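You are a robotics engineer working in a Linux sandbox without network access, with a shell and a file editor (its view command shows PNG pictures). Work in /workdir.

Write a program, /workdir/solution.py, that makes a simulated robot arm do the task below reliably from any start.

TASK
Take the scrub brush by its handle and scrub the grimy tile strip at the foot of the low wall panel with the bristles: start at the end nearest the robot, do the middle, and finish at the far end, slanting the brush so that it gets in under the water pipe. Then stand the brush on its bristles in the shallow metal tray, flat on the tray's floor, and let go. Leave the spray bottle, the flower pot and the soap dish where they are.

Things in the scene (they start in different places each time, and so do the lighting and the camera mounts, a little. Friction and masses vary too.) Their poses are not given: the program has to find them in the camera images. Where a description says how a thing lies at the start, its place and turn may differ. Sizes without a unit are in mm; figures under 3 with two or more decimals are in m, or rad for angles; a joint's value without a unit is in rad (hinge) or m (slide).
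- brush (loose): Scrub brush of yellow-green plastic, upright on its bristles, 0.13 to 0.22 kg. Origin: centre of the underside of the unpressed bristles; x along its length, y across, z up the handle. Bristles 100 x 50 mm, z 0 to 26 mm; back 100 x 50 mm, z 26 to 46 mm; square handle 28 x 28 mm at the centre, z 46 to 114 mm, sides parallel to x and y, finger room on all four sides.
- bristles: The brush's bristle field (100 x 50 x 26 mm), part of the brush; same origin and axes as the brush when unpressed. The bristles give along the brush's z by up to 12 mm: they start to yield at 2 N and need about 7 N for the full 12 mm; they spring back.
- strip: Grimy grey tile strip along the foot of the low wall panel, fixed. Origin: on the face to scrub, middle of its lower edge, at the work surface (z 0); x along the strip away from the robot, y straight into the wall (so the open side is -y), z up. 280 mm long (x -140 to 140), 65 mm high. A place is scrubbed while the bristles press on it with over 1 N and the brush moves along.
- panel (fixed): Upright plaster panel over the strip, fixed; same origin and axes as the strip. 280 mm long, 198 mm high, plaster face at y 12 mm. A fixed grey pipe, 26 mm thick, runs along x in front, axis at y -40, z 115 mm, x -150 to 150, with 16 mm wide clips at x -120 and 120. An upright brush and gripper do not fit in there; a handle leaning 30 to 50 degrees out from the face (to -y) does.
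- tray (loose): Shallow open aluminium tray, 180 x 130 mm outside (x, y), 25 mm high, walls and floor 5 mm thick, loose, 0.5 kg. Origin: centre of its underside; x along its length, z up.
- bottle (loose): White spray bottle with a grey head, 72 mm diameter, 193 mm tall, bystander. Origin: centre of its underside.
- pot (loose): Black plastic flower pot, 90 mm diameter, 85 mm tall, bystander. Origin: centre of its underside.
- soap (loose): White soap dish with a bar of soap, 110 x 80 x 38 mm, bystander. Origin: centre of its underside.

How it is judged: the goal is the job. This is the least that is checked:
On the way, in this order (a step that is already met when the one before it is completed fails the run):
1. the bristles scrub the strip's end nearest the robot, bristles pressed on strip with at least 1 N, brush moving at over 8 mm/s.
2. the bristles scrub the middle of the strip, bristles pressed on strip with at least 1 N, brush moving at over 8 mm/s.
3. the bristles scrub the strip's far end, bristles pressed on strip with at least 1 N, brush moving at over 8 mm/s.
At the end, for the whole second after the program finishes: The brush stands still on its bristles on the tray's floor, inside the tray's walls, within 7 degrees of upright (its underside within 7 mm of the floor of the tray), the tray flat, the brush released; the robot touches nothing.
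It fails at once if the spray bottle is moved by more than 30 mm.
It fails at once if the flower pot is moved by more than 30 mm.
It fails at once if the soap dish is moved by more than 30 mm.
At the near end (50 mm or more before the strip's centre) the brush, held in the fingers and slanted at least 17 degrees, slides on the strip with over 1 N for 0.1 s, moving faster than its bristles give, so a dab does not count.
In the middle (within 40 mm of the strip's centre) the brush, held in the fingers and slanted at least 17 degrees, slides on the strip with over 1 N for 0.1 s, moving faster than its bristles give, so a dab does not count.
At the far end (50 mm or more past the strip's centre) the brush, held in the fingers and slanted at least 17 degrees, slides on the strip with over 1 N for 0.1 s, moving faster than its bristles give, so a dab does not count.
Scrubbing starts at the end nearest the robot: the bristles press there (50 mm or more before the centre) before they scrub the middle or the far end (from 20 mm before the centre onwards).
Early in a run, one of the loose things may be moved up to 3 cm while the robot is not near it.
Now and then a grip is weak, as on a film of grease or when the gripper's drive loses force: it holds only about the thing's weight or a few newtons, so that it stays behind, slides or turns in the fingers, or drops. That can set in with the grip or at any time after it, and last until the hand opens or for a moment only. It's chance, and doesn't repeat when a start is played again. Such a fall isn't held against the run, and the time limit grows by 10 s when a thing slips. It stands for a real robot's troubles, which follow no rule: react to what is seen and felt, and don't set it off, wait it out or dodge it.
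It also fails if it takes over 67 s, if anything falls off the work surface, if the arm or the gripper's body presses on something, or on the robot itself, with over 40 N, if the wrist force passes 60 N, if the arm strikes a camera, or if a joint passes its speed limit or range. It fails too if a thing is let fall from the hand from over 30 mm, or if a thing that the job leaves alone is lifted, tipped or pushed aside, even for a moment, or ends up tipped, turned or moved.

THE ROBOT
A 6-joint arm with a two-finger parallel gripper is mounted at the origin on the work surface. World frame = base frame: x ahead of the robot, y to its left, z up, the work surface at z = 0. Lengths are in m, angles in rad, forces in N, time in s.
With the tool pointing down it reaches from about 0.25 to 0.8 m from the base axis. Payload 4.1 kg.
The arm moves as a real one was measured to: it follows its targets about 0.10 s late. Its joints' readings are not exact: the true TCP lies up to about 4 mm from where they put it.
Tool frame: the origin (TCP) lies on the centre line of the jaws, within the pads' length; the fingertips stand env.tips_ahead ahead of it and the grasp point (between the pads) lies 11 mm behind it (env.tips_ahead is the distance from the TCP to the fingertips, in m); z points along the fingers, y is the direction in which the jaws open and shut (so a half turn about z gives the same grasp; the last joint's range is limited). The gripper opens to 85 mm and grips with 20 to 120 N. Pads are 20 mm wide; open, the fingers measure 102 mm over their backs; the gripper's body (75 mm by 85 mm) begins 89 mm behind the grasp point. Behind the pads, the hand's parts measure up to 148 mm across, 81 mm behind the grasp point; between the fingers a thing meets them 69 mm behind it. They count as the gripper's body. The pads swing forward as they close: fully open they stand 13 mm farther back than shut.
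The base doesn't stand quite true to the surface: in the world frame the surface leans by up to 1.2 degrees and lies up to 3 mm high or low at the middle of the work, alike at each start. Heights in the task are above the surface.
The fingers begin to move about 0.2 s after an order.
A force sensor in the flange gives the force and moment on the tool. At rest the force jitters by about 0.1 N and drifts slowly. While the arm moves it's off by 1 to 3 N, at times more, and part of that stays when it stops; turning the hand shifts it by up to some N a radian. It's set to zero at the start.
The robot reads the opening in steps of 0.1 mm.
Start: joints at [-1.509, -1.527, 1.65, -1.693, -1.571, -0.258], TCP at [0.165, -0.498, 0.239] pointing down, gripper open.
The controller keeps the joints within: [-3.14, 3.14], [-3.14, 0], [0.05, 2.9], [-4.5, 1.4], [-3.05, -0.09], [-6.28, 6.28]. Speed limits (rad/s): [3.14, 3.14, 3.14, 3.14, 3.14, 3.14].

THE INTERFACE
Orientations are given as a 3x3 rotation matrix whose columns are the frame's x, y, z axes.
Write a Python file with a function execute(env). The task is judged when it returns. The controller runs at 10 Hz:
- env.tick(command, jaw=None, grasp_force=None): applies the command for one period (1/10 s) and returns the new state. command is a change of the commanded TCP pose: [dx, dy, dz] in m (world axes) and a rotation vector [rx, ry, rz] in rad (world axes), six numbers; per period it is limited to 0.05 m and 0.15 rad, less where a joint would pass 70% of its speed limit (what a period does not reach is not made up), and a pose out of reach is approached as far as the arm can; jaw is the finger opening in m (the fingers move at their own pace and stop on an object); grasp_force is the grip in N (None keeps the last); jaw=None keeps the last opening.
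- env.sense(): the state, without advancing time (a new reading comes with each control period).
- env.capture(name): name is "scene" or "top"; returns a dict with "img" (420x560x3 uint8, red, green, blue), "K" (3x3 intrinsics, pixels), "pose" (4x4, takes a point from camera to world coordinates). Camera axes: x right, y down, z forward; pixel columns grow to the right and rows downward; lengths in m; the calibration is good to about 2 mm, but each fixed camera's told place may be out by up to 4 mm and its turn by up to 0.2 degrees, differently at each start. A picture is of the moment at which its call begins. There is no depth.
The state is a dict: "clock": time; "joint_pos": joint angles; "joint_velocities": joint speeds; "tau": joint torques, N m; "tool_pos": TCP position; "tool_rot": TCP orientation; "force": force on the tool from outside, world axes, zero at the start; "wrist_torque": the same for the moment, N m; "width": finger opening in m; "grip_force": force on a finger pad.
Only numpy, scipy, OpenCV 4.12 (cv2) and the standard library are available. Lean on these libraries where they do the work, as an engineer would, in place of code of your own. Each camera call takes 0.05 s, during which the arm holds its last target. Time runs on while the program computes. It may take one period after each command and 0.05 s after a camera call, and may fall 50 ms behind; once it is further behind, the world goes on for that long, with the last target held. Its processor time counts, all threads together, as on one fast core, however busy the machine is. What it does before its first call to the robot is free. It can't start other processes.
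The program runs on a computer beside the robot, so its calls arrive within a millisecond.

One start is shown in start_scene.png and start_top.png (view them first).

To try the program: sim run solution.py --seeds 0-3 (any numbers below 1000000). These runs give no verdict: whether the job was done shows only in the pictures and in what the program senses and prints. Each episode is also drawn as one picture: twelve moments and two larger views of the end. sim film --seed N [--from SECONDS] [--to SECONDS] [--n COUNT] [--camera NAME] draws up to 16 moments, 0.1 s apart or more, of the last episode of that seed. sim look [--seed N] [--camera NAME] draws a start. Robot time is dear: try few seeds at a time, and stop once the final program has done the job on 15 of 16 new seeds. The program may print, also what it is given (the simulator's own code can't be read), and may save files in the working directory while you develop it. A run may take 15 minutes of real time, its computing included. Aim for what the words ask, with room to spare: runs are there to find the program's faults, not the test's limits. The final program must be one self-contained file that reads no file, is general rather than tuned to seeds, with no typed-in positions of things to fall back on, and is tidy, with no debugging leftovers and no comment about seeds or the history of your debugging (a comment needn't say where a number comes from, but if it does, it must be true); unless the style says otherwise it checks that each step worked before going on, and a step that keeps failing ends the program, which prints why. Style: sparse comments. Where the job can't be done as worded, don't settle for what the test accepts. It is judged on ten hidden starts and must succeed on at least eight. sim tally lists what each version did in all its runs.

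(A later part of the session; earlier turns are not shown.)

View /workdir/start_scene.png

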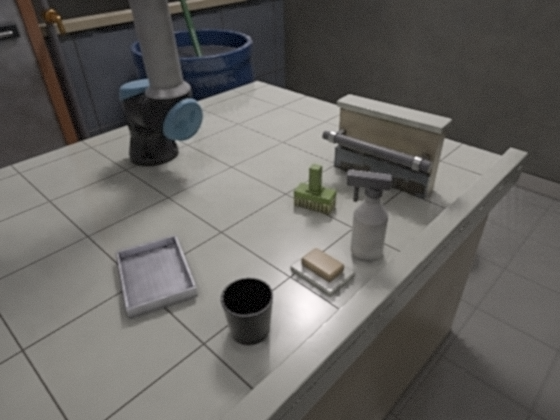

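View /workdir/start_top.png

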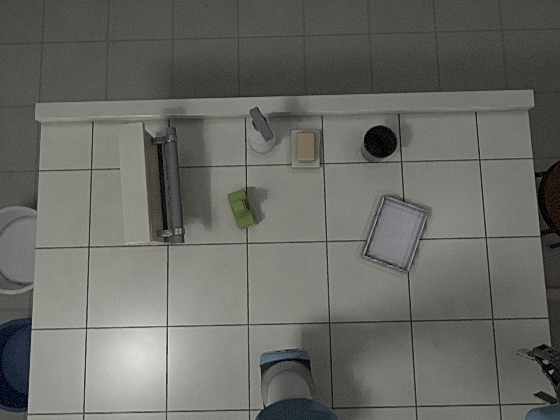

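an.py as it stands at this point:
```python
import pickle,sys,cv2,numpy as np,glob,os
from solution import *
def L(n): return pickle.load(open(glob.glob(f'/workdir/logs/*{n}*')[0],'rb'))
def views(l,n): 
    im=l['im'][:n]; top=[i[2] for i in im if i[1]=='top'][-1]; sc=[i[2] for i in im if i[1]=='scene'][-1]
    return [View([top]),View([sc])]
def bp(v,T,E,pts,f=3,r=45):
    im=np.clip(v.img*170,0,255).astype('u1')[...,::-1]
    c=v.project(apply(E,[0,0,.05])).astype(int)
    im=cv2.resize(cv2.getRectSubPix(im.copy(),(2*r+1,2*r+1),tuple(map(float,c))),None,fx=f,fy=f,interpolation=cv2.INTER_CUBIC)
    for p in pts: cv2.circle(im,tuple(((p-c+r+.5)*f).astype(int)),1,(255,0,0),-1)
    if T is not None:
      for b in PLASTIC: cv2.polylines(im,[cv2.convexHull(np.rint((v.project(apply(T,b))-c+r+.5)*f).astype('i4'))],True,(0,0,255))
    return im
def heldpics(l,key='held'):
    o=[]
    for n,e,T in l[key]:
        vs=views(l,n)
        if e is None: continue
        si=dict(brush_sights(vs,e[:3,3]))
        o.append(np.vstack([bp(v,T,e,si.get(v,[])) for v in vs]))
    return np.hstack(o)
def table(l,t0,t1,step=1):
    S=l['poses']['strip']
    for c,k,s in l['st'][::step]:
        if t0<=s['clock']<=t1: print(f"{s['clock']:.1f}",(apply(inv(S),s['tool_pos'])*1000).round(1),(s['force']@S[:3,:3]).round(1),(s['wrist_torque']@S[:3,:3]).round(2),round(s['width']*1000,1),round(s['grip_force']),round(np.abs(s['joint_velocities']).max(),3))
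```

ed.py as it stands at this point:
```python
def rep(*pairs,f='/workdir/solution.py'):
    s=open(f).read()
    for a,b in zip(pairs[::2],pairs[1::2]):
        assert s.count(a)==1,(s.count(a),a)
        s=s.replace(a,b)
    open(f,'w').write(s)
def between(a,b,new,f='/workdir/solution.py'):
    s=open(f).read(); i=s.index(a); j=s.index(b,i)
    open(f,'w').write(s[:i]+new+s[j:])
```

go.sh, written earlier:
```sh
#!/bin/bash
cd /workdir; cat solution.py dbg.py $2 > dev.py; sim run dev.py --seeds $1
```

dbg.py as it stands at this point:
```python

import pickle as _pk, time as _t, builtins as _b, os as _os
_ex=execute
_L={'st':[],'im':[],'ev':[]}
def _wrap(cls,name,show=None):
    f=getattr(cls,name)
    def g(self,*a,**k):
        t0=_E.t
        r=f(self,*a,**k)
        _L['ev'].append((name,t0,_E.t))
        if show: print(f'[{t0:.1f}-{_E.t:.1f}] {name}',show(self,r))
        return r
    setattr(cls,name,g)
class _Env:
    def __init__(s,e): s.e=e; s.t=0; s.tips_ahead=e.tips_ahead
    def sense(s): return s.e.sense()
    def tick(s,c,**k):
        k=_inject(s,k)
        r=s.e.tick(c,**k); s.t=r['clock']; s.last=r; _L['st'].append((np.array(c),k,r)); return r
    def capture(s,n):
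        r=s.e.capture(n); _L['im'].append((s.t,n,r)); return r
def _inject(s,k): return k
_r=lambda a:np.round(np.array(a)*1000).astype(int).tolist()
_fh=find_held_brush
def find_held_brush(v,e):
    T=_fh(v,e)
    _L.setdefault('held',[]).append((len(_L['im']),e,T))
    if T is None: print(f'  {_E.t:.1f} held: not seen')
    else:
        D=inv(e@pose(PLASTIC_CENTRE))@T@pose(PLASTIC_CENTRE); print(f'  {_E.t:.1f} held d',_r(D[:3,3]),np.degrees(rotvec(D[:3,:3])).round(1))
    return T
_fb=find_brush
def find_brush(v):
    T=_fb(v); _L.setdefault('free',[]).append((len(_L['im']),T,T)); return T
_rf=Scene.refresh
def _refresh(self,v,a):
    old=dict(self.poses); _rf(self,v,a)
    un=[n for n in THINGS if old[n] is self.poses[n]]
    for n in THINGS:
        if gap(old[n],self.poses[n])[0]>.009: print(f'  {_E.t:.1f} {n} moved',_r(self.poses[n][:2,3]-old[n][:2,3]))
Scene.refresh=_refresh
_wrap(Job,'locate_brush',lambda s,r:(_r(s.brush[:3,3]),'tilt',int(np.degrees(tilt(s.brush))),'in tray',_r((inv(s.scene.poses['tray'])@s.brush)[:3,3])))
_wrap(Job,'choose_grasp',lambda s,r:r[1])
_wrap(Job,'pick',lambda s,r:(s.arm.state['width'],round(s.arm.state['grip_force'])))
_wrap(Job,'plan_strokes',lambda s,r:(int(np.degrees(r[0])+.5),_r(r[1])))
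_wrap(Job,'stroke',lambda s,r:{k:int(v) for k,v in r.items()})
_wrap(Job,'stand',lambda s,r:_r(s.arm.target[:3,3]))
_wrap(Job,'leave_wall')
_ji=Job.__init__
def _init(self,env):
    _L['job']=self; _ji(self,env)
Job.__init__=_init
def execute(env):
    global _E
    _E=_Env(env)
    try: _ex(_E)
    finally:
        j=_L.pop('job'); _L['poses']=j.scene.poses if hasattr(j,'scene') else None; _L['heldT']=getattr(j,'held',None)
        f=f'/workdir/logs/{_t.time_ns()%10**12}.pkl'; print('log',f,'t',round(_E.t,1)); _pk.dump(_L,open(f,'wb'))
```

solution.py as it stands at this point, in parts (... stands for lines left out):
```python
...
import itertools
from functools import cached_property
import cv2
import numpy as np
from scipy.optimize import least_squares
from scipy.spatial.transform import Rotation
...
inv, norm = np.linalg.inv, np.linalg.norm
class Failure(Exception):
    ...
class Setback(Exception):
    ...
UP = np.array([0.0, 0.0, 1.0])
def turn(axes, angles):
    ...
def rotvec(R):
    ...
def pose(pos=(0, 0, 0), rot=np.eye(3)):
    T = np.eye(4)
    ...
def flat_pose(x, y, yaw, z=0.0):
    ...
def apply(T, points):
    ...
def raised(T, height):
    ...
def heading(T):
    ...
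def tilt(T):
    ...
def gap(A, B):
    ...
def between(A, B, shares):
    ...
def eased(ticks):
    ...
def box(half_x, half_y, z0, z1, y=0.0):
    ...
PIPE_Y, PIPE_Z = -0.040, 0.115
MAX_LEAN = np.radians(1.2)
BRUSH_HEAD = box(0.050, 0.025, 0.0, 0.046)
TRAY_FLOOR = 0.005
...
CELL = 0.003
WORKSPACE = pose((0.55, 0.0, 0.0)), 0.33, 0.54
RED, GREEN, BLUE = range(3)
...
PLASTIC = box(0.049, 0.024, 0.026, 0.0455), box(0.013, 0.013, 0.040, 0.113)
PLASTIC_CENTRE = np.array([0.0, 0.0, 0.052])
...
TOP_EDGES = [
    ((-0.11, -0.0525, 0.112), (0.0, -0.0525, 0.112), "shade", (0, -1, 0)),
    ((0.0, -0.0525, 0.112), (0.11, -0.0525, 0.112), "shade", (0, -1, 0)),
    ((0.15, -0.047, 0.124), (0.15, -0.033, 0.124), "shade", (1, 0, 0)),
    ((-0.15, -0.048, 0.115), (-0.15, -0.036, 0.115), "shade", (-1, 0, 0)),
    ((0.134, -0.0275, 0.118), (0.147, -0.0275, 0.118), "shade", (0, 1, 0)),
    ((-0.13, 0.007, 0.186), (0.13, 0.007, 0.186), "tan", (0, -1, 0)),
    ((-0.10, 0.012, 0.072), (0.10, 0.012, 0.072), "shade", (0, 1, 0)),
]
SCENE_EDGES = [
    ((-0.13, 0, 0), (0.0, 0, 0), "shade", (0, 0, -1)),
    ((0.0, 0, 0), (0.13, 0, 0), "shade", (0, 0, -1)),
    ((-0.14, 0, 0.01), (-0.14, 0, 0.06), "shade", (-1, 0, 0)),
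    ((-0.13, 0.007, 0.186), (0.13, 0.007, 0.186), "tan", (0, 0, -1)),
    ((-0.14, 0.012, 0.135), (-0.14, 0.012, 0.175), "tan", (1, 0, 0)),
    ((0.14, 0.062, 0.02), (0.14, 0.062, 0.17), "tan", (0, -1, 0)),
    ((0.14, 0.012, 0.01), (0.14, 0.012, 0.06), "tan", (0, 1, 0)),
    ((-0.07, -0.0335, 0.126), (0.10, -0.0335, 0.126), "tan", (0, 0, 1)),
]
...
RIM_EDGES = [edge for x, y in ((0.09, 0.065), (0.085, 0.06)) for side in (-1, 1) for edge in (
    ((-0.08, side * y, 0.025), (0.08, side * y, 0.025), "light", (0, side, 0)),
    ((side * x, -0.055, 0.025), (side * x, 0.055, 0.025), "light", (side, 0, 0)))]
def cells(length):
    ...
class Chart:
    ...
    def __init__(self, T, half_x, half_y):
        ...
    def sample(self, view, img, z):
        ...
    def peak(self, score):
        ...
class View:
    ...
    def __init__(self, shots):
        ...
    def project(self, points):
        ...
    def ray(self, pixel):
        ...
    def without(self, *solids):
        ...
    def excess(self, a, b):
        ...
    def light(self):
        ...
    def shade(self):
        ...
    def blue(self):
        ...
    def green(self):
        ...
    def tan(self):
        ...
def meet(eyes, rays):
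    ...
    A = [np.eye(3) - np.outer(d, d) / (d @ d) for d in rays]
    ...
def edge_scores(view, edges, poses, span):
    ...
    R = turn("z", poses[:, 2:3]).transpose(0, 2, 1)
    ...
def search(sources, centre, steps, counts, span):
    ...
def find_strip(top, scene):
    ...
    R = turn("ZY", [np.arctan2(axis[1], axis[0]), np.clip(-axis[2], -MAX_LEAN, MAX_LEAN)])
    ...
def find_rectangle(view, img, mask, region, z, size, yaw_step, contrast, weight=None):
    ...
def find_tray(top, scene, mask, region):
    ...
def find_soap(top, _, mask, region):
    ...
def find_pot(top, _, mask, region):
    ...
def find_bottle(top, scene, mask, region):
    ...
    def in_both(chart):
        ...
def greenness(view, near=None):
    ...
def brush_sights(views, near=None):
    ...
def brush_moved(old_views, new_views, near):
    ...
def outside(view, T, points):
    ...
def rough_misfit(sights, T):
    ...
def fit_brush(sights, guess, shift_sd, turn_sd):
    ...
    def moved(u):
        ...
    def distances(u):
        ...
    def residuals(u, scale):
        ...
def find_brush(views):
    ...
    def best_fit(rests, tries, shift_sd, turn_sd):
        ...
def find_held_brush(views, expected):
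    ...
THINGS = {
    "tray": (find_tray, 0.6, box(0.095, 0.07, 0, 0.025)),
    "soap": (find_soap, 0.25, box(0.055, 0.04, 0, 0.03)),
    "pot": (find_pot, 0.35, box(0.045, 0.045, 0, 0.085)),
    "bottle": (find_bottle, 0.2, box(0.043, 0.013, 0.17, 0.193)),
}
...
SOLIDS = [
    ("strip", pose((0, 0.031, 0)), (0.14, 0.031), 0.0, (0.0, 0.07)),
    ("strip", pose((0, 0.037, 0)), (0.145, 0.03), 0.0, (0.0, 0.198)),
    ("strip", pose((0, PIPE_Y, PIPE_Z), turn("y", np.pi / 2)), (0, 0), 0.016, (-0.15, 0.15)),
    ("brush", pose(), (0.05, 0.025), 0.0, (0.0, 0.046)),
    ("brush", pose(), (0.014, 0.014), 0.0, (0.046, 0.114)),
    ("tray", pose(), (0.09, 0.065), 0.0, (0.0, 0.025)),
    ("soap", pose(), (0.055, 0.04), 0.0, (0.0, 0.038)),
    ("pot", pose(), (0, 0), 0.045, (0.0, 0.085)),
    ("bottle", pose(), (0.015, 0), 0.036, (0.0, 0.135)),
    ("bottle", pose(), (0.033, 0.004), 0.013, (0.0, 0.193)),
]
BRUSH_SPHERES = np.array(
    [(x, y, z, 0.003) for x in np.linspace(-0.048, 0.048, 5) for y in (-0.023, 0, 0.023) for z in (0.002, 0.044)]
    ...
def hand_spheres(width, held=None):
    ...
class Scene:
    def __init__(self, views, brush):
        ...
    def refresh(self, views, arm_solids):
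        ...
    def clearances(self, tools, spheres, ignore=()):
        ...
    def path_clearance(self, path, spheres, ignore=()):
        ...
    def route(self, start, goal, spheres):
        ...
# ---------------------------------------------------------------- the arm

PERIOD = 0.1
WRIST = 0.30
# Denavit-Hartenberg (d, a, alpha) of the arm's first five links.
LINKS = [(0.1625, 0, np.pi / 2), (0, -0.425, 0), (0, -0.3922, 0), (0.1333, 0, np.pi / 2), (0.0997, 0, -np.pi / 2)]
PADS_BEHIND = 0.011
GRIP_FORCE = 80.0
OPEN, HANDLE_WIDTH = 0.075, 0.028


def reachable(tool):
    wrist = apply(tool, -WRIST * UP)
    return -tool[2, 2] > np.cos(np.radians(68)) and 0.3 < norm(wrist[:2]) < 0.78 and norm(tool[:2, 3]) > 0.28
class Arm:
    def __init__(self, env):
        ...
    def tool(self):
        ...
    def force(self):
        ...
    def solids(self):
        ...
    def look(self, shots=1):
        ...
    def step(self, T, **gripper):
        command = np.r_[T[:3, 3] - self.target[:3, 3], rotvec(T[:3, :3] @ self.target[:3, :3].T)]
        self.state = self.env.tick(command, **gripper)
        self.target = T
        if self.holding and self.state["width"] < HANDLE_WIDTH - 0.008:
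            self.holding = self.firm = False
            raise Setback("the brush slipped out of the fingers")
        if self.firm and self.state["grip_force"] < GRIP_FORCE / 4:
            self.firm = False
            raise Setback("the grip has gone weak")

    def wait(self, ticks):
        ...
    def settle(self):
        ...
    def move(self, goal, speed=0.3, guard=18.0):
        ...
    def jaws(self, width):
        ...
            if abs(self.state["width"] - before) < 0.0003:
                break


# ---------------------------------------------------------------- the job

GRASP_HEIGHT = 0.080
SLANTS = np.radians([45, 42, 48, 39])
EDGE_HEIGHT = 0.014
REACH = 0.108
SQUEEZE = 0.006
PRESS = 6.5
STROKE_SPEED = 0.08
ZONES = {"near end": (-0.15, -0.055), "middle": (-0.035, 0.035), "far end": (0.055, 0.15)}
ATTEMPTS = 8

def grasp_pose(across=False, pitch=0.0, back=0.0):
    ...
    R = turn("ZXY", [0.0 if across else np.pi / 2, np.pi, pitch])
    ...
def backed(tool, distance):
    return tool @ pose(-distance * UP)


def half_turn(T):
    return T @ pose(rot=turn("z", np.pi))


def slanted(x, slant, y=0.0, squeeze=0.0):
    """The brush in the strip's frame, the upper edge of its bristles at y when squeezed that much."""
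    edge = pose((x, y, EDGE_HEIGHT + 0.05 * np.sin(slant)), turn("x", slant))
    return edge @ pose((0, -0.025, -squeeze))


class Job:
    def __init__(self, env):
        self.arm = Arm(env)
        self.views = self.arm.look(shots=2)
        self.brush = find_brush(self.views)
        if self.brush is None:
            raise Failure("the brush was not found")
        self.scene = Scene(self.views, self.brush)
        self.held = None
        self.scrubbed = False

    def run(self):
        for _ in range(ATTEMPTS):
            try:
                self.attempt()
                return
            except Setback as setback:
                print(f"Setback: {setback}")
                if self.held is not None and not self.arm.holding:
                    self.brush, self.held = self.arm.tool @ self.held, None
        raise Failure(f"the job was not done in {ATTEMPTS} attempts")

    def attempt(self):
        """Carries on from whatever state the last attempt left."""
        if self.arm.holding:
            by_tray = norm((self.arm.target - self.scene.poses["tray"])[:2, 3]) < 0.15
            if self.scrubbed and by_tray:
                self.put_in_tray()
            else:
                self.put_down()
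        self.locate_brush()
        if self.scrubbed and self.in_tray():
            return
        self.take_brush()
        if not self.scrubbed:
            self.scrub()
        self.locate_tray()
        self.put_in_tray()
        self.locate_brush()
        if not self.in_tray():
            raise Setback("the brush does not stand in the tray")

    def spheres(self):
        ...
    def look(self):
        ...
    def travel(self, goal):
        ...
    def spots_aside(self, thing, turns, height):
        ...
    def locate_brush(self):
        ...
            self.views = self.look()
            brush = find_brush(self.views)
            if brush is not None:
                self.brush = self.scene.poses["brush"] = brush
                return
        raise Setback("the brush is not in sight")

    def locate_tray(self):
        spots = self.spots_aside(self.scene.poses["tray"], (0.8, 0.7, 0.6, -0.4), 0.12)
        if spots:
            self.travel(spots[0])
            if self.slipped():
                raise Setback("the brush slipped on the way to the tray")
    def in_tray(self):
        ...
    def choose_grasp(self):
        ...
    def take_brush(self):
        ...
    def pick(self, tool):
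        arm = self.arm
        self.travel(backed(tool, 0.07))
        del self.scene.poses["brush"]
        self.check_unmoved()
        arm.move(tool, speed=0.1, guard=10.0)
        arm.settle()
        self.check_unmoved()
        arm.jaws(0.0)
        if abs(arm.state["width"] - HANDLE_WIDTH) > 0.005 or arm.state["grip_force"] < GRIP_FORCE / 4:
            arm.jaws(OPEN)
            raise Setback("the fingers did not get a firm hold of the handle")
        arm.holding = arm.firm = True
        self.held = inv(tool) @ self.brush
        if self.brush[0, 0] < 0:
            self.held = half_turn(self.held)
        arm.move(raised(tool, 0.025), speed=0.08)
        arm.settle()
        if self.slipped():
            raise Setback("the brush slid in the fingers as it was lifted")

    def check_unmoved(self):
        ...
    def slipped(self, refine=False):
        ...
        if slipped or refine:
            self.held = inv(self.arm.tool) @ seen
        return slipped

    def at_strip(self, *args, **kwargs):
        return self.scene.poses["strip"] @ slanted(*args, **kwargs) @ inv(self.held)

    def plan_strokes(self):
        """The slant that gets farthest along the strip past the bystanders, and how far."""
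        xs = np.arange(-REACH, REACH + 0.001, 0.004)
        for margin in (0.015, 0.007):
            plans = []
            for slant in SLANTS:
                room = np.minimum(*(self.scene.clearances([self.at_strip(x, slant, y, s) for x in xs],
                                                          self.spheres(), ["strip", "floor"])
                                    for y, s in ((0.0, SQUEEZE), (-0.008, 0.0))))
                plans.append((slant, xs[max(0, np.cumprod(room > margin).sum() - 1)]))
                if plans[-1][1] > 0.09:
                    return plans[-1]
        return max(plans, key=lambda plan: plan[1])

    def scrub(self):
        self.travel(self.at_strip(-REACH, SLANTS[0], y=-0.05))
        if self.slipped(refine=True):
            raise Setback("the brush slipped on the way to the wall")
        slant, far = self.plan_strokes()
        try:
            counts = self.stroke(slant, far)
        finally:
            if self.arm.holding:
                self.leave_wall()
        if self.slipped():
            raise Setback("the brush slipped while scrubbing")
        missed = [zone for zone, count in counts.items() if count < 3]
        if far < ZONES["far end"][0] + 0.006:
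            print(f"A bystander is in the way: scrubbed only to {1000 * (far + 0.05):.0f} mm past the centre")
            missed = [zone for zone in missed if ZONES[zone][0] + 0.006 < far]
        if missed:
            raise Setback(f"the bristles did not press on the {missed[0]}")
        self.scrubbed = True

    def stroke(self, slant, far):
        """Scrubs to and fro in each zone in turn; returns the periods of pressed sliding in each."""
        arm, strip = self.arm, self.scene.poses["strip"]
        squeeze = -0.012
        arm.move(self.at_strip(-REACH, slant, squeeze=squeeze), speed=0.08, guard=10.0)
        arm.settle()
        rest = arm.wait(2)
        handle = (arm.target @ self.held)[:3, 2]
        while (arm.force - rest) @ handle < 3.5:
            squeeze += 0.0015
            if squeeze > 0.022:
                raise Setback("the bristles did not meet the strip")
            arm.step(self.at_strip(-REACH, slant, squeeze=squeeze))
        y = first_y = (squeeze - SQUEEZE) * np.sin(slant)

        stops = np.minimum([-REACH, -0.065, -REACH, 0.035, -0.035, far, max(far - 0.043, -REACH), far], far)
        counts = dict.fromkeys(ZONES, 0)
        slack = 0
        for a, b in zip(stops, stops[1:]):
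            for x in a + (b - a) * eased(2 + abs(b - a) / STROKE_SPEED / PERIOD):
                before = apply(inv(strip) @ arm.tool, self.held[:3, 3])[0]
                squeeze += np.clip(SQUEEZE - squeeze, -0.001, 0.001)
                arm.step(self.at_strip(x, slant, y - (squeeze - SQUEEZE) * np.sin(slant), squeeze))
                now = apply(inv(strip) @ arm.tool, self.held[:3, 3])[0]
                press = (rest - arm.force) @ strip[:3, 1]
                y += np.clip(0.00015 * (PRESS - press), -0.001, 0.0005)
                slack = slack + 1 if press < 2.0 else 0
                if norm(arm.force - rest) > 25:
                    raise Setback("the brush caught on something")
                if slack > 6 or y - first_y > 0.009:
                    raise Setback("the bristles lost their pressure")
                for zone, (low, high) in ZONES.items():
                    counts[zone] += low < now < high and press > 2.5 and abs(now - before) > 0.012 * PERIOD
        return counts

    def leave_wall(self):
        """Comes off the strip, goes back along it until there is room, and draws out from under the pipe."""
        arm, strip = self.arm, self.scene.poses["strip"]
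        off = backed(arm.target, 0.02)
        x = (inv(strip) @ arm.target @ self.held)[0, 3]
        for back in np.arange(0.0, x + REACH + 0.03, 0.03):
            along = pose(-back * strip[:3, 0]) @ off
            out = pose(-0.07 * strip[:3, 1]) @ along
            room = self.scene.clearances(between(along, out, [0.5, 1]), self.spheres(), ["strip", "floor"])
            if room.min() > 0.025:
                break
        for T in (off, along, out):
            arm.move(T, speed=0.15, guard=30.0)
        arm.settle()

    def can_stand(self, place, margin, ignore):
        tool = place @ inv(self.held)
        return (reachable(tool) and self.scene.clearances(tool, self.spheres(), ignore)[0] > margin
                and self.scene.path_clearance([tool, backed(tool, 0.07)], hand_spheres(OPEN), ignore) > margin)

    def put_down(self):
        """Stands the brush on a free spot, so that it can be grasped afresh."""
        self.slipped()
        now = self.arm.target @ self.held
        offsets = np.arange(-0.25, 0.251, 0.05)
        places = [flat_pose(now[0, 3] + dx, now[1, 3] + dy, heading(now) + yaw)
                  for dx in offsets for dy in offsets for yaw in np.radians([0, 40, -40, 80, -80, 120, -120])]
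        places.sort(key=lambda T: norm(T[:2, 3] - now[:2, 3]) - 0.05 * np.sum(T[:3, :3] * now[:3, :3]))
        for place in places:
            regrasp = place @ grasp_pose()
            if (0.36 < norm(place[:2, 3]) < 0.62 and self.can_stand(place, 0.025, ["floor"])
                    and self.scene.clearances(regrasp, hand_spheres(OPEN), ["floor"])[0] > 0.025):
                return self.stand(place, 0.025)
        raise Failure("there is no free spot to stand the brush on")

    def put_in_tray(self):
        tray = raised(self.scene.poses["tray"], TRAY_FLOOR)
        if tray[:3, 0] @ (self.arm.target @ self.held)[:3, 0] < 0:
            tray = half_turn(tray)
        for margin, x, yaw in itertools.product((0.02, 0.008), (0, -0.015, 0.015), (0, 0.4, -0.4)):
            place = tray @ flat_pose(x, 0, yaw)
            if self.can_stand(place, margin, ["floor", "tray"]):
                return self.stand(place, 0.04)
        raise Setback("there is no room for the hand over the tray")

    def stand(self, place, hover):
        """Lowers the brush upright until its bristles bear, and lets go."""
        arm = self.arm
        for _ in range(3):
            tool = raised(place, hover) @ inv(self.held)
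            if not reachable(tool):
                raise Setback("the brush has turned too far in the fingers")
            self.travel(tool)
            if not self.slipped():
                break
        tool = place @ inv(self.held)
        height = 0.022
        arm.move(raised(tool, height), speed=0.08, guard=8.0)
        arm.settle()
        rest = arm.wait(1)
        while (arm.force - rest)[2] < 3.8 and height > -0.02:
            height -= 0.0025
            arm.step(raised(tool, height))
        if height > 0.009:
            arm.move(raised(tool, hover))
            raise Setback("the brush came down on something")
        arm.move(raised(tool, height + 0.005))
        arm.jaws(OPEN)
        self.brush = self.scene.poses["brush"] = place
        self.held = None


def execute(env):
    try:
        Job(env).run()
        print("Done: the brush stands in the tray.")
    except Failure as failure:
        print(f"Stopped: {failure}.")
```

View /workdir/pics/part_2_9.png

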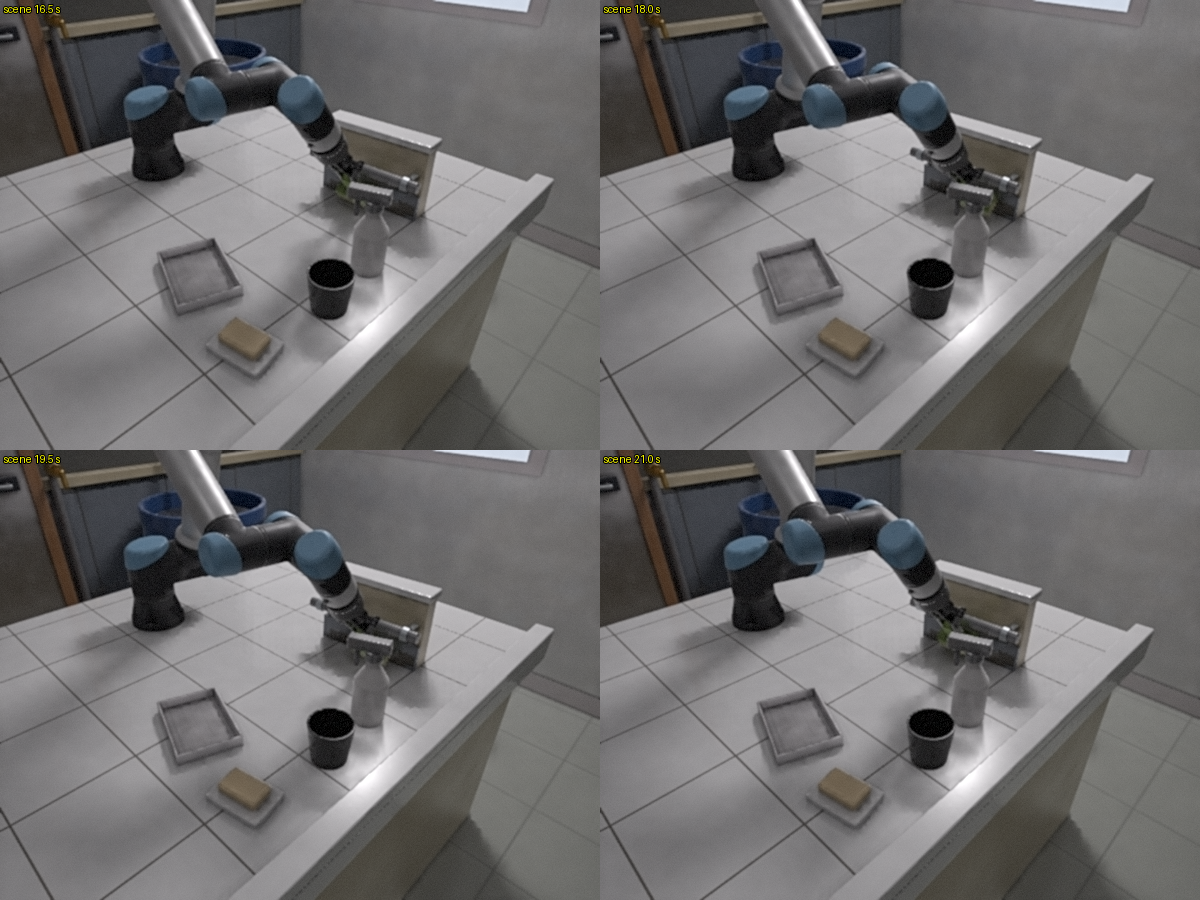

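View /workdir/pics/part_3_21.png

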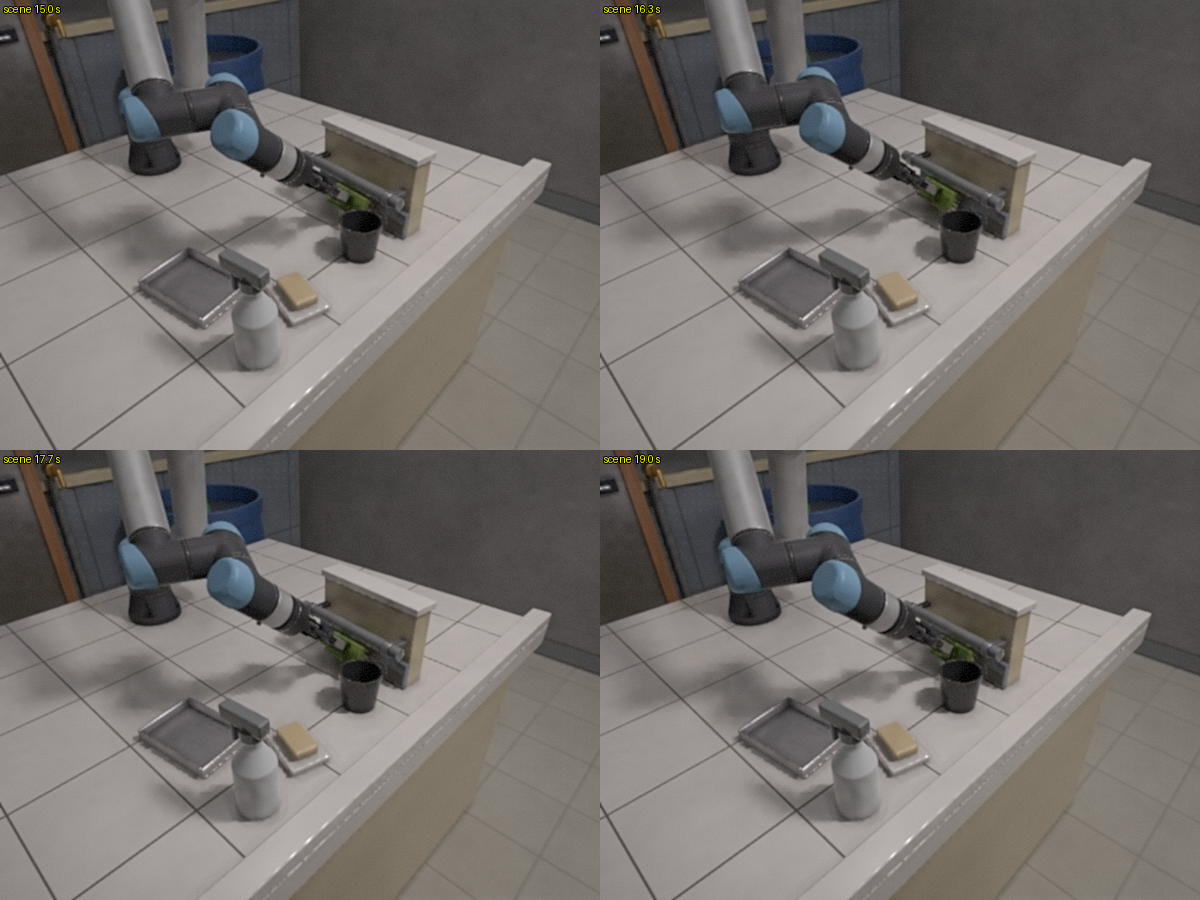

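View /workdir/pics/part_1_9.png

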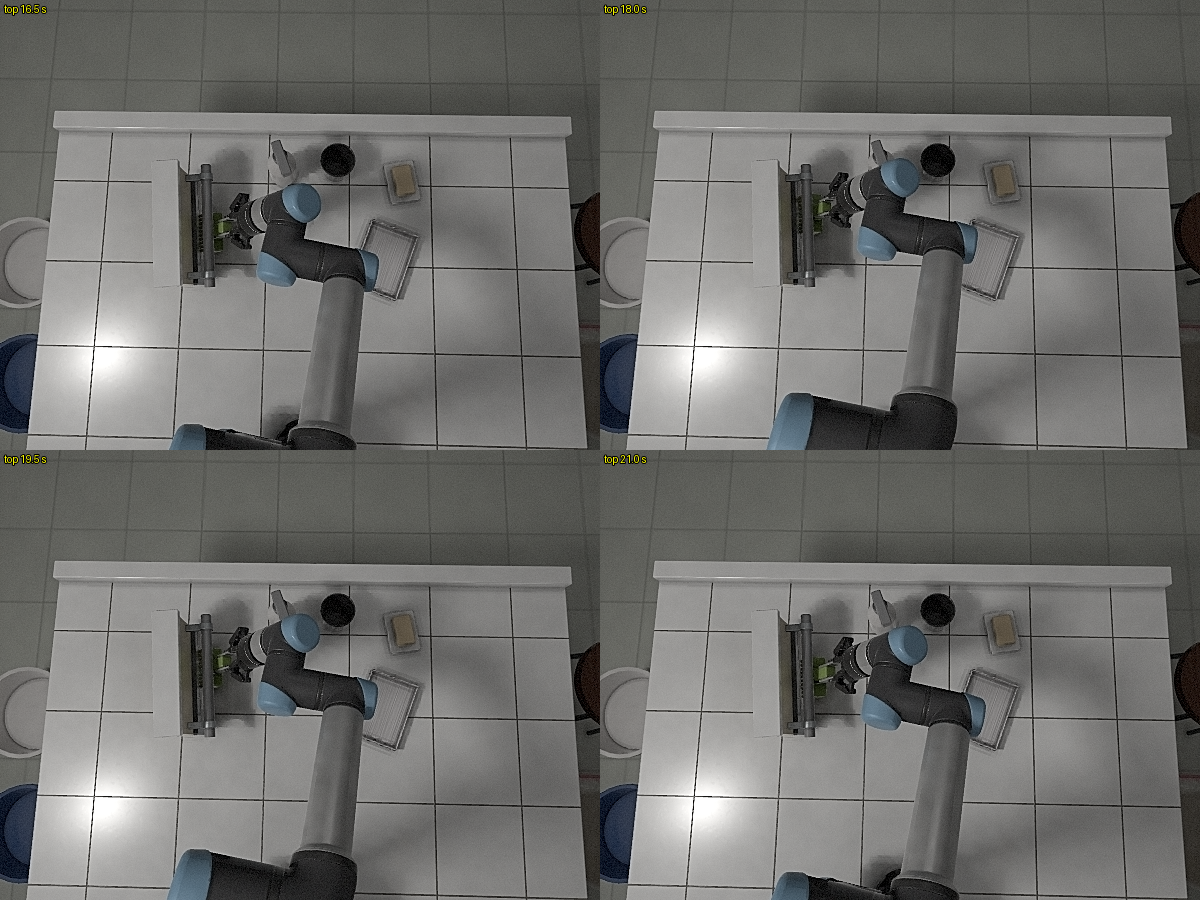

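```bash
cd /workdir; cat > t7.py <<'E'
from an import *
held=inv(half_turn(grasp_pose()))
sph=hand_spheres(HANDLE_WIDTH,held)
def sl(x,s,lean,g,y=0,q=0):
    return pose((x,y,g+.05*np.sin(s)+.05*np.sin(lean)),turn('YX',[-lean,s]))@pose((0,-.025,-q))
xs=np.arange(-.108,.109,.004)
sc=Scene.__new__(Scene)
cases=[{'bottle':flat_pose(.135,-.231,.2)},{'bottle':flat_pose(.18,-.161,.45)},{'bottle':flat_pose(.14,-.18,.2)},{'bottle':flat_pose(.11,-.22,0)},{'pot':flat_pose(.112,-.105,0)},{'pot':flat_pose(.13,-.13,0)},{'pot':flat_pose(.1,-.15,0)},{'soap':flat_pose(.11,-.11,0)}]
import solution
SOL=list(SOLIDS)
for s,lean,g in [(45,0,14),(42,0,12),(39,0,10),(36,0,9),(45,8,9),(42,8,9),(42,12,8),(39,8,8),(39,12,8),(48,0,14)]:
    a=np.radians(s),np.radians(lean),g/1000
    sc.poses={'strip':pose()}; solution.SOLIDS=SOL[2:3]
    pipe=sc.clearances([sl(x,*a,0,.006)@inv(held) for x in xs],sph,['floor']).min(); solution.SOLIDS=SOL
    r=[]
    for c in cases:
        sc.poses=c; room=np.minimum(*(sc.clearances([sl(x,*a,y,q)@inv(held) for x in xs],sph,['floor']) for y,q in((0,.006),(-.004,0))))
        r.append(tuple(int(round(1000*xs[max(0,np.cumprod(room>m).sum()-1)])) for m in(.015,.008)))
    print(s,lean,g,'pipe',round(pipe*1000),r)
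for n in (473378947879,519194769190): 
    l=L(n); t=[e for e in l['ev'] if e[0]=='stroke'][-1]; table(l,t[1]+1,t[2],9); print()
l=L(476246136262); print([round(s['grip_force']) for c,k,s in l['st'] if 6<s['clock']<12])
E
python3 t7.py
```

```text
45 0 14 pipe 11 [(36, 44), (48, 60), (20, 32), (4, 12), (12, 20), (40, 52), (28, 56), (-12, 0)]
42 0 12 pipe 10 [(44, 56), (56, 64), (28, 40), (12, 20), (12, 20), (44, 60), (32, 92), (-12, -4)]
39 0 10 pipe 9 [(56, 72), (60, 76), (32, 40), (20, 28), (12, 20), (48, 64), (40, 108), (-12, -4)]
36 0 9 pipe 7 [(84, 108), (72, 84), (36, 44), (28, 44), (12, 20), (52, 72), (60, 108), (-12, -4)]
45 8 9 pipe 10 [(60, 68), (68, 80), (44, 56), (28, 36), (12, 20), (56, 76), (52, 88), (-4, 48)]
42 8 9 pipe 7 [(72, 80), (76, 92), (52, 60), (36, 44), (12, 20), (64, 84), (76, 108), (0, 72)]
42 12 8 pipe 6 [(84, 92), (88, 108), (64, 68), (44, 52), (12, 20), (64, 96), (84, 108), (24, 72)]
39 8 8 pipe 6 [(88, 104), (88, 104), (56, 64), (44, 52), (12, 20), (64, 92), (88, 108), (0, 72)]
39 12 8 pipe 4 [(100, 108), (104, 108), (68, 76), (56, 64), (12, 20), (68, 100), (108, 108), (40, 76)]
48 0 14 pipe 14 [(32, 36), (44, 52), (12, 24), (4, 8), (12, 20), (32, 48), (16, 36), (-12, -4)]
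10.6 [-112.1  -76.5   88.8] [-0.3 -0.9 -3.6] [-1.51 -0.   -0.02] 25.6 80 0.001
11.5 [-112.1  -69.8   80.6] [-0.5 -1.4 -2.9] [-1.49  0.02 -0.01] 25.6 80 0.052
12.4 [-109.6  -62.8   72. ] [-2.3 -6.7 -3.6] [-3.26  0.45  0.18] 25.6 80 0.095
13.3 [-76.  -62.5  74.7] [ 1.4 -7.8 -2.9] [-3.29 -0.41 -0.55] 25.6 80 0.154
14.2 [-103.6  -62.1   74.6] [-2.5 -7.6 -3.5] [-3.39  0.46  0.19] 25.6 80 0.127
15.1 [-17.9 -62.6  74.6] [-1.9 -6.7 -4. ] [-3.4   0.42  0.16] 25.6 80 0.294
16.0 [ 29.  -62.8  74.6] [ 1.3 -7.3 -3. ] [-3.41 -0.48 -0.58] 25.6 80 0.087
16.9 [-36.9 -62.5  74.8] [ 1.1 -7.8 -3.6] [-3.37 -0.34 -0.51] 25.6 80 0.071
17.8 [ 18.5 -63.1  74.5] [-2.3 -7.2 -3.9] [-3.33  0.4   0.17] 25.6 80 0.314
18.7 [ 57.  -63.2  74.6] [ 2.2 -7.7 -3.7] [-3.35 -0.42 -0.55] 25.6 80 0.186
19.6 [ 35.  -63.   74.5] [-3.1 -7.9 -3.4] [-3.36  0.42  0.19] 25.6 80 0.233

19.2 [-105.5  -74.5   90.1] [-0.2 -1.  -3. ] [-1.35 -0.02 -0.03] 26.3 79 0.251
20.1 [-105.1  -65.9   87.8] [-0.5 -2.1 -3.7] [-1.4  -0.   -0.05] 26.3 79 0.064
21.0 [-105.   -57.7   77.2] [-1.3 -6.8 -2.2] [-2.42  0.05 -0.02] 26.3 79 0.065
21.9 [-62.8 -56.7  77. ] [-2.  -8.3 -3.5] [-3.16  0.18  0.09] 26.3 79 0.007
22.8 [-103.6  -56.5   77.2] [-1.9 -8.5 -2.8] [-3.16  0.44  0.31] 26.3 79 0.046
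23.7 [-32.9 -56.4  77.1] [-3.5 -8.6 -3.7] [-3.26  0.43  0.3 ] 26.3 79 0.296
24.6 [ 36.8 -56.4  77. ] [-2.5 -9.4 -3.3] [-3.3   0.42  0.27] 26.3 79 0.044
25.5 [-19.8 -57.1  77.3] [ 0.  -9.7 -3.3] [-3.11 -0.37 -0.36] 26.3 79 0.196
26.4 [  4.3 -56.9  77.1] [-2.8 -9.4 -3.5] [-3.18  0.42  0.31] 26.3 79 0.281
27.3 [ 70.3 -56.9  77. ] [-0.8 -9.1 -3. ] [-3.21  0.01 -0.02] 26.3 79 0.015
28.2 [ 30.5 -56.9  77.1] [-3.2 -8.6 -3.1] [-3.2   0.46  0.37] 26.3 79 0.097

[0, 0, 31, 79, 80, 80, 79, 79, 79, 79, 73, 72, 72, 72, 72, 72, 72, 72, 72, 72, 72, 81, 82, 82, 82, 82, 82, 82, 82, 82, 82, 82, 82, 82, 82, 82, 82, 82, 82, 82, 82, 82, 82, 82, 82, 82, 82, 82, 82, 82, 82, 82, 82, 82, 82, 82, 82]
```

```bash
cd /workdir; python3 - <<'E'
from ed import *
rep('''SLANTS = np.radians([45, 42, 48, 39])
EDGE_HEIGHT = 0.014
''','''# Ways to hold the brush to the strip, best first: slant out from the wall, lean towards the
# robot (which keeps the hand from bystanders at the far end) and the gap above the floor.
STANCES = [(45, 0, 0.014), (45, 8, 0.009), (42, 8, 0.009), (42, 12, 0.008)]
''',
'''self.state["grip_force"] < GRIP_FORCE / 4:
            self.firm''','''self.state["grip_force"] < WEAK_GRIP:
            self.firm''','arm.state["grip_force"] < GRIP_FORCE / 4','arm.state["grip_force"] < WEAK_GRIP',
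'GRIP_FORCE = 80.0','GRIP_FORCE, WEAK_GRIP = 80.0, 55.0')
between('def slanted','class Job','''def slanted(x, stance, y=0.0, squeeze=0.0):
    """The brush in the strip's frame, the upper edge of its bristles at y when squeezed that much."""
    slant, lean = np.radians(stance[:2])
    edge = pose((x, y, stance[2] + 0.05 * (np.sin(slant) + np.sin(lean))), turn("YX", [-lean, slant]))
    return edge @ pose((0, -0.025, -squeeze))


''')
between('    def plan_strokes','    def leave_wall','''    def plan_strokes(self):
        """The stance that gets far enough along the strip past the bystanders, and how far."""
        xs = np.arange(-REACH, REACH + 0.001, 0.004)
        plans = []
        for margin, stance in itertools.product((0.015, 0.008), STANCES):
            room = np.minimum(*(self.scene.clearances([self.at_strip(x, stance, y, squeeze) for x in xs],
                                                      self.spheres(), ["strip", "floor"])
                                for y, squeeze in ((0.0, SQUEEZE), (-0.004, 0.0))))
            plans.append((stance, xs[max(0, np.cumprod(room > margin).sum() - 1)]))
            if plans[-1][1] > 0.087:
                break
        return max(plans, key=lambda plan: plan[1])

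    def scrub(self):
        self.travel(self.at_strip(-REACH, STANCES[0], y=-0.05))
        if self.slipped(refine=True):
            raise Setback("the brush slipped on the way to the wall")
        stance, far = self.plan_strokes()
        try:
            counts = self.stroke(stance, far)
        finally:
            if self.arm.holding:
                self.leave_wall()
        if self.slipped():
            raise Setback("the brush slipped while scrubbing")
        self.blocked = [zone for zone, (low, _) in ZONES.items() if far < low + 0.008]
        for zone, count in counts.items():
            if count < 3 and zone not in self.blocked:
                raise Setback(f"the bristles did not press on the {zone} of the strip")
        self.scrubbed = True

    def stroke(self, stance, far):
        """Scrubs to and fro in each zone in turn; returns the periods of pressed sliding in each."""
        arm, strip = self.arm, self.scene.poses["strip"]
        squeeze = -0.012
        arm.move(self.at_strip(-REACH, stance, squeeze=squeeze), speed=0.08, guard=10.0)
        arm.settle()
        rest = arm.wait(2)
        handle = (arm.target @ self.held)[:3, 2]
        while (arm.force - rest) @ handle < 3.5:
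            squeeze += 0.0015
            if squeeze > 0.022:
                raise Setback("the bristles did not meet the strip")
            arm.step(self.at_strip(-REACH, stance, squeeze=squeeze))
        depth_per_squeeze = np.sin(np.radians(stance[0]))
        depth = first_depth = squeeze * depth_per_squeeze

        stops = np.minimum([-REACH, -0.065, -REACH, 0.035, -0.035, far, max(far - 0.043, -REACH), far], far)
        counts = dict.fromkeys(ZONES, 0)
        slack = 0
        for a, b in zip(stops, stops[1:]):
            for x in a + (b - a) * eased(2 + abs(b - a) / STROKE_SPEED / PERIOD):
                before = self.along_strip()
                squeeze += np.clip(SQUEEZE - squeeze, -0.001, 0.001)
                arm.step(self.at_strip(x, stance, depth - squeeze * depth_per_squeeze, squeeze))
                drag, press, lift = (arm.force - rest) @ strip[:3, :3] * [1, -1, 1]
                depth += np.clip(0.00015 * (PRESS - press), -0.001, 0.0005)
                slack = slack + 1 if press < 2.0 else 0
                if norm([drag, press, lift]) > 25:
                    raise Setback("the brush caught on something")
                if slack > 6 or depth - first_depth > 0.009:
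                    raise Setback("the bristles lost their pressure")
                # The pipe or the floor would push up or down; the strip pushes straight out.
                now = self.along_strip()
                scrubbing = press > max(2.5, 1.5 * abs(lift)) and abs(now - before) > 0.012 * PERIOD
                for zone, (low, high) in ZONES.items():
                    counts[zone] += scrubbing and low < now < high
        return counts

    def along_strip(self):
        return (inv(self.scene.poses["strip"]) @ self.arm.tool @ self.held)[0, 3]

''')
rep('''        x = (inv(strip) @ arm.target @ self.held)[0, 3]
        for back in np.arange(0.0, x + REACH + 0.03, 0.03):''','''        for back in np.arange(0.0, max(self.along_strip() + REACH, 0) + 0.03, 0.03):''',
'''                self.attempt()
                return
''','''                self.attempt()
                break
''','''        raise Failure(f"the job was not done in {ATTEMPTS} attempts")
''','''        else:
            raise Failure(f"the job was not done in {ATTEMPTS} attempts")
        if self.blocked:
            raise Failure(f"the brush is in the tray, but a bystander blocks the {self.blocked[0]} of the strip")
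''','''        self.scrubbed = False
''','''        self.scrubbed = False
        self.blocked = []
''',
'print("Done: the brush stands in the tray.")','print("Done: the strip is scrubbed and the brush stands in the tray.")')
between('    def put_down','    def put_in_tray','''    def put_down(self):
        """Stands the brush on the nearest free spot, so that it can be grasped afresh."""
        self.slipped()
        now = self.arm.target @ self.held
        offsets = np.arange(-5, 6) * 0.05
        places = [flat_pose(now[0, 3] + dx, now[1, 3] + dy, heading(now) + yaw)
                  for dx in offsets for dy in offsets for yaw in np.radians([0, 40, -40, 80, -80, 120, -120])]
        places.sort(key=lambda T: norm(T[:2, 3] - now[:2, 3]) - 0.05 * np.sum(T[:3, :3] * now[:3, :3]))
        for place in places:
            margin = 0.01 if self.is_over(place) else 0.025
            if (0.34 < norm(place[:2, 3]) < 0.68 and self.can_stand(place, margin, ["floor"])
                    and self.scene.clearances(place @ grasp_pose(), hand_spheres(OPEN), ["floor"])[0] > margin):
                return self.stand(place, 0.022)
        raise Failure("there is no free spot to stand the brush on")

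''')
between('    def stand(self','        while (arm.force - rest)[2]','''    def is_over(self, place):
        now = self.arm.target @ self.held
        return norm((now - place)[:2, 3]) < 0.008 and gap(now, place)[1] < np.radians(9)

    def stand(self, place, hover):
        """Lowers the brush upright until its bristles bear, and lets go."""
        arm = self.arm
        for _ in range(4):
            if self.is_over(place):
                break
            tool = raised(place, hover) @ inv(self.held)
            if not reachable(tool):
                raise Setback("the brush has turned too far in the fingers")
            self.travel(tool)
            self.slipped()
        tool = place @ inv(self.held)
        height = first_height = np.clip(arm.target[2, 3] - tool[2, 3], 0.0, 0.022)
        arm.move(raised(tool, height), speed=0.08, guard=8.0)
        arm.settle()
        rest = arm.force
''')
rep("height = first_height = np.clip","height = np.clip")
rep("(int(np.degrees(r[0])+.5),_r(r[1]))","(r[0],_r(r[1]))",f='dbg.py')
E
cat > inj.py <<'E'

import random as _rd
_PLAN={}
def _arm(cls,name):
    f=getattr(cls,name)
    def g(self,*a,**k):
        if name==_WHERE and not _PLAN:
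            _PLAN['t']=_E.t+_rd.uniform(*_DELAY); print('  inject',_WHERE,round(_PLAN['t'],1))
        return f(self,*a,**k)
    setattr(cls,name,g)
for _n in ('scrub','stroke','locate_tray','put_in_tray'): _arm(Job,_n)
def _inject(s,k):
    if _PLAN and s.t>=_PLAN['t']:
        n=_PLAN['n']=_PLAN.get('n',0)+1
        if n==1: return dict(jaw=_JAW)
        if n==1+_TICKS: return dict(jaw=0.0)
    return k
_st=Arm.step
def _step(self,T,**g):
    if 0<_PLAN.get('n',0)<8 and _GREASE: 
        f=self.firm; self.firm=False; _st(self,T,**g); self.firm=f and self.holding
    else: _st(self,T,**g)
Arm.step=_step
E
mk(){ (cat inj.py; echo "_WHERE,_DELAY,_JAW,_TICKS,_GREASE=$2") > $1; }
mk ia.py "'stroke',(3,10),0.036,3,True"; mk ib.py "'scrub',(0.8,2.0),0.036,3,True"; mk ic.py "'put_in_tray',(0.6,2.2),0.036,3,True"; mk id.py "'stroke',(3,9),0.0285,2,True"
./go.sh 9 | grep -v drawn; ./go.sh 30-32 ia.py | grep -v drawn
```

```text
seed 9: ran (32.32 s, 1.23 s of it while the program computed)
  peaks (forces smoothed over 0.04 s; joint_speed as a share of its limit): {'wrist_N': 7.4, 'joint_speed': 0.38}
  printed:
    [0.0-2.6] locate_brush ([516, 86, 5], 'tilt', 0, 'in tray', [-67, 280, 3])
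    [2.6-2.6] choose_grasp True
      7.0 held d [1, -2, 2] [ 0.7 -0.7 -0.2]
    [2.6-7.0] pick (0.025619, 80)
      9.2 held d [4, 8, -2] [-3.1  0.1 -0.2]
    [9.2-9.2] plan_strokes ((42, 12, 0.008), 92)
    [9.2-20.1] stroke {'near end': 22, 'middle': 26, 'far end': 21}
      22.2 held d [0, -1, -1] [-0.4 -0.2 -0. ]
      23.7 held d [0, -6, 4] [ 1.7 -0.2 -0.2]
      25.8 held d [-3, -5, 1] [ 2.2 -0.2 -0. ]
    [23.7-29.0] stand [477, -206, 74]
      30.8 tray moved [-11, 3]
    [29.0-30.8] locate_brush ([479, -204, 8], 'tilt', 0, 'in tray', [9, -4, 8])
    Done: the strip is scrubbed and the brush stands in the tray.
    log /workdir/logs/983407976449.pkl t 30.8
1 run
seed 30: ran (28.36 s, 2.06 s of it while the program computed)
  peaks (forces smoothed over 0.04 s; joint_speed as a share of its limit): {'wrist_N': 7.45, 'joint_speed': 0.5}
  printed:
    [0.0-2.5] locate_brush ([441, 17, -3], 'tilt', 0, 'in tray', [85, 352, -1])
    [2.5-2.5] choose_grasp True
      3.7 tray moved [-19, 19]
      6.6 held d [1, 4, -1] [ 0.5  0.1 -0. ]
    [2.5-6.6] pick (0.026167, 80)
      9.0 held d [0, -3, -1] [-0.9 -0.4  0.3]
    [9.0-9.0] plan_strokes ((45, 0, 0.014), 108)
      inject stroke 16.8
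    Setback: the brush slipped out of the fingers
    [17.6-20.4] locate_brush ([500, 226, 28], 'tilt', 98, 'in tray', [181, 532, 30])
    [20.4-20.4] choose_grasp False
      25.1 held d [1, 1, 1] [-3.   0.6 -0.2]
    [20.4-25.1] pick (0.023837999999999998, 79)
      25.1 held d [2, 1, 1] [-3.   0.6 -0.1]
    Setback: there is no clear path
      25.1 held d [1, 1, 1] [-3.5  0.6 -0.1]
    Setback: there is no clear path
      25.1 held d [1, 1, 0] [-3.2  0.6 -0.1]
    Setback: there is no clear path
      25.1 held d [1, 1, 0] [-2.7  0.6 -0.1]
    Setback: there is no clear path
      25.1 held d [1, 1, 1] [-3.3  0.7 -0.2]
    Setback: there is no clear path
      25.1 held d [1, 0, 0] [-3.2  0.7 -0.1]
    Setback: there is no clear path
      25.1 held d [1, 1, 0] [-3.1  0.5 -0.1]
    Setback: there is no clear path
    Stopped: the job was not done in 8 attempts.
    log /workdir/logs/20726462999.pkl t 25.1
seed 31: ran (65.29 s, 3.09 s of it while the program computed)
  peaks (forces smoothed over 0.04 s; joint_speed as a share of its limit): {'wrist_N': 7.53, 'joint_speed': 0.48}
  printed:
    [0.0-2.4] locate_brush ([509, -56, 1], 'tilt', 0, 'in tray', [56, 228, 3])
    [2.4-2.4] choose_grasp True
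      3.8 tray moved [7, 20]
      6.8 held d [0, -3, 1] [-1.8 -0.  -0.2]
    [2.4-6.8] pick (0.025893, 80)
      9.4 held d [4, 1, -2] [-1.7  0.5 -0.1]
    [9.4-9.4] plan_strokes ((45, 0, 0.014), 108)
      inject stroke 12.6
    Setback: the brush slipped out of the fingers
      16.2 soap moved [-10, 2]
    [13.4-16.2] locate_brush ([485, 208, 33], 'tilt', 95, 'in tray', [110, 468, 38])
    [16.2-16.2] choose_grasp False
    Setback: the brush has been moved
    [18.1-20.2] locate_brush ([486, 207, 34], 'tilt', 95, 'in tray', [118, 466, 36])
    [20.2-20.2] choose_grasp False
      23.5 tray moved [5, 8]
      23.5 soap moved [-10, -1]
      25.2 soap moved [11, 2]
      25.2 held d [4, 0, -2] [ 0.3  0.7 -0.1]
    [20.2-25.2] pick (0.024249, 79)
      25.2 held d [4, -1, -2] [0.3 0.8 0. ]
      28.9 held d [0, -2, 1] [7.2 0.5 0.3]
    [25.2-31.2] stand [479, 106, 77]
      34.3 soap moved [-10, -1]
    [31.2-34.3] locate_brush ([486, 105, 4], 'tilt', 0, 'in tray', [81, 376, 4])
    [34.3-34.3] choose_grasp True
      39.6 held d [1, -1, 1] [ 1.2 -0.   0. ]
    [34.3-39.6] pick (0.025755999999999998, 81)
      42.8 held d [4, -2, -3] [-3.5  0.2  0.1]
    [42.8-42.8] plan_strokes ((45, 0, 0.014), 108)
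    [42.8-53.8] stroke {'near end': 23, 'middle': 28, 'far end': 23}
      55.1 held d [0, 2, 0] [-3.   0.2 -0.2]
      56.6 soap moved [-10, 2]
      56.6 held d [0, -6, 4] [ 5.7  0.1 -0. ]
      58.8 held d [-1, -6, 3] [-2.2  0.  -0.1]
    [56.6-61.9] stand [547, -268, 74]
      63.8 soap moved [11, -1]
    [61.9-63.8] locate_brush ([552, -274, 5], 'tilt', 0, 'in tray', [-3, -11, 11])
    Done: the strip is scrubbed and the brush stands in the tray.
    log /workdir/logs/51395540674.pkl t 63.8
seed 32: ran (1.81 s, 0.31 s of it while the program computed)
  peaks (forces smoothed over 0.04 s; joint_speed as a share of its limit): {'wrist_N': 0.02, 'joint_speed': 0.0}
  printed:
    Stopped: the bottle was not found.
    log /workdir/logs/990762013256.pkl t 0
3 run
```

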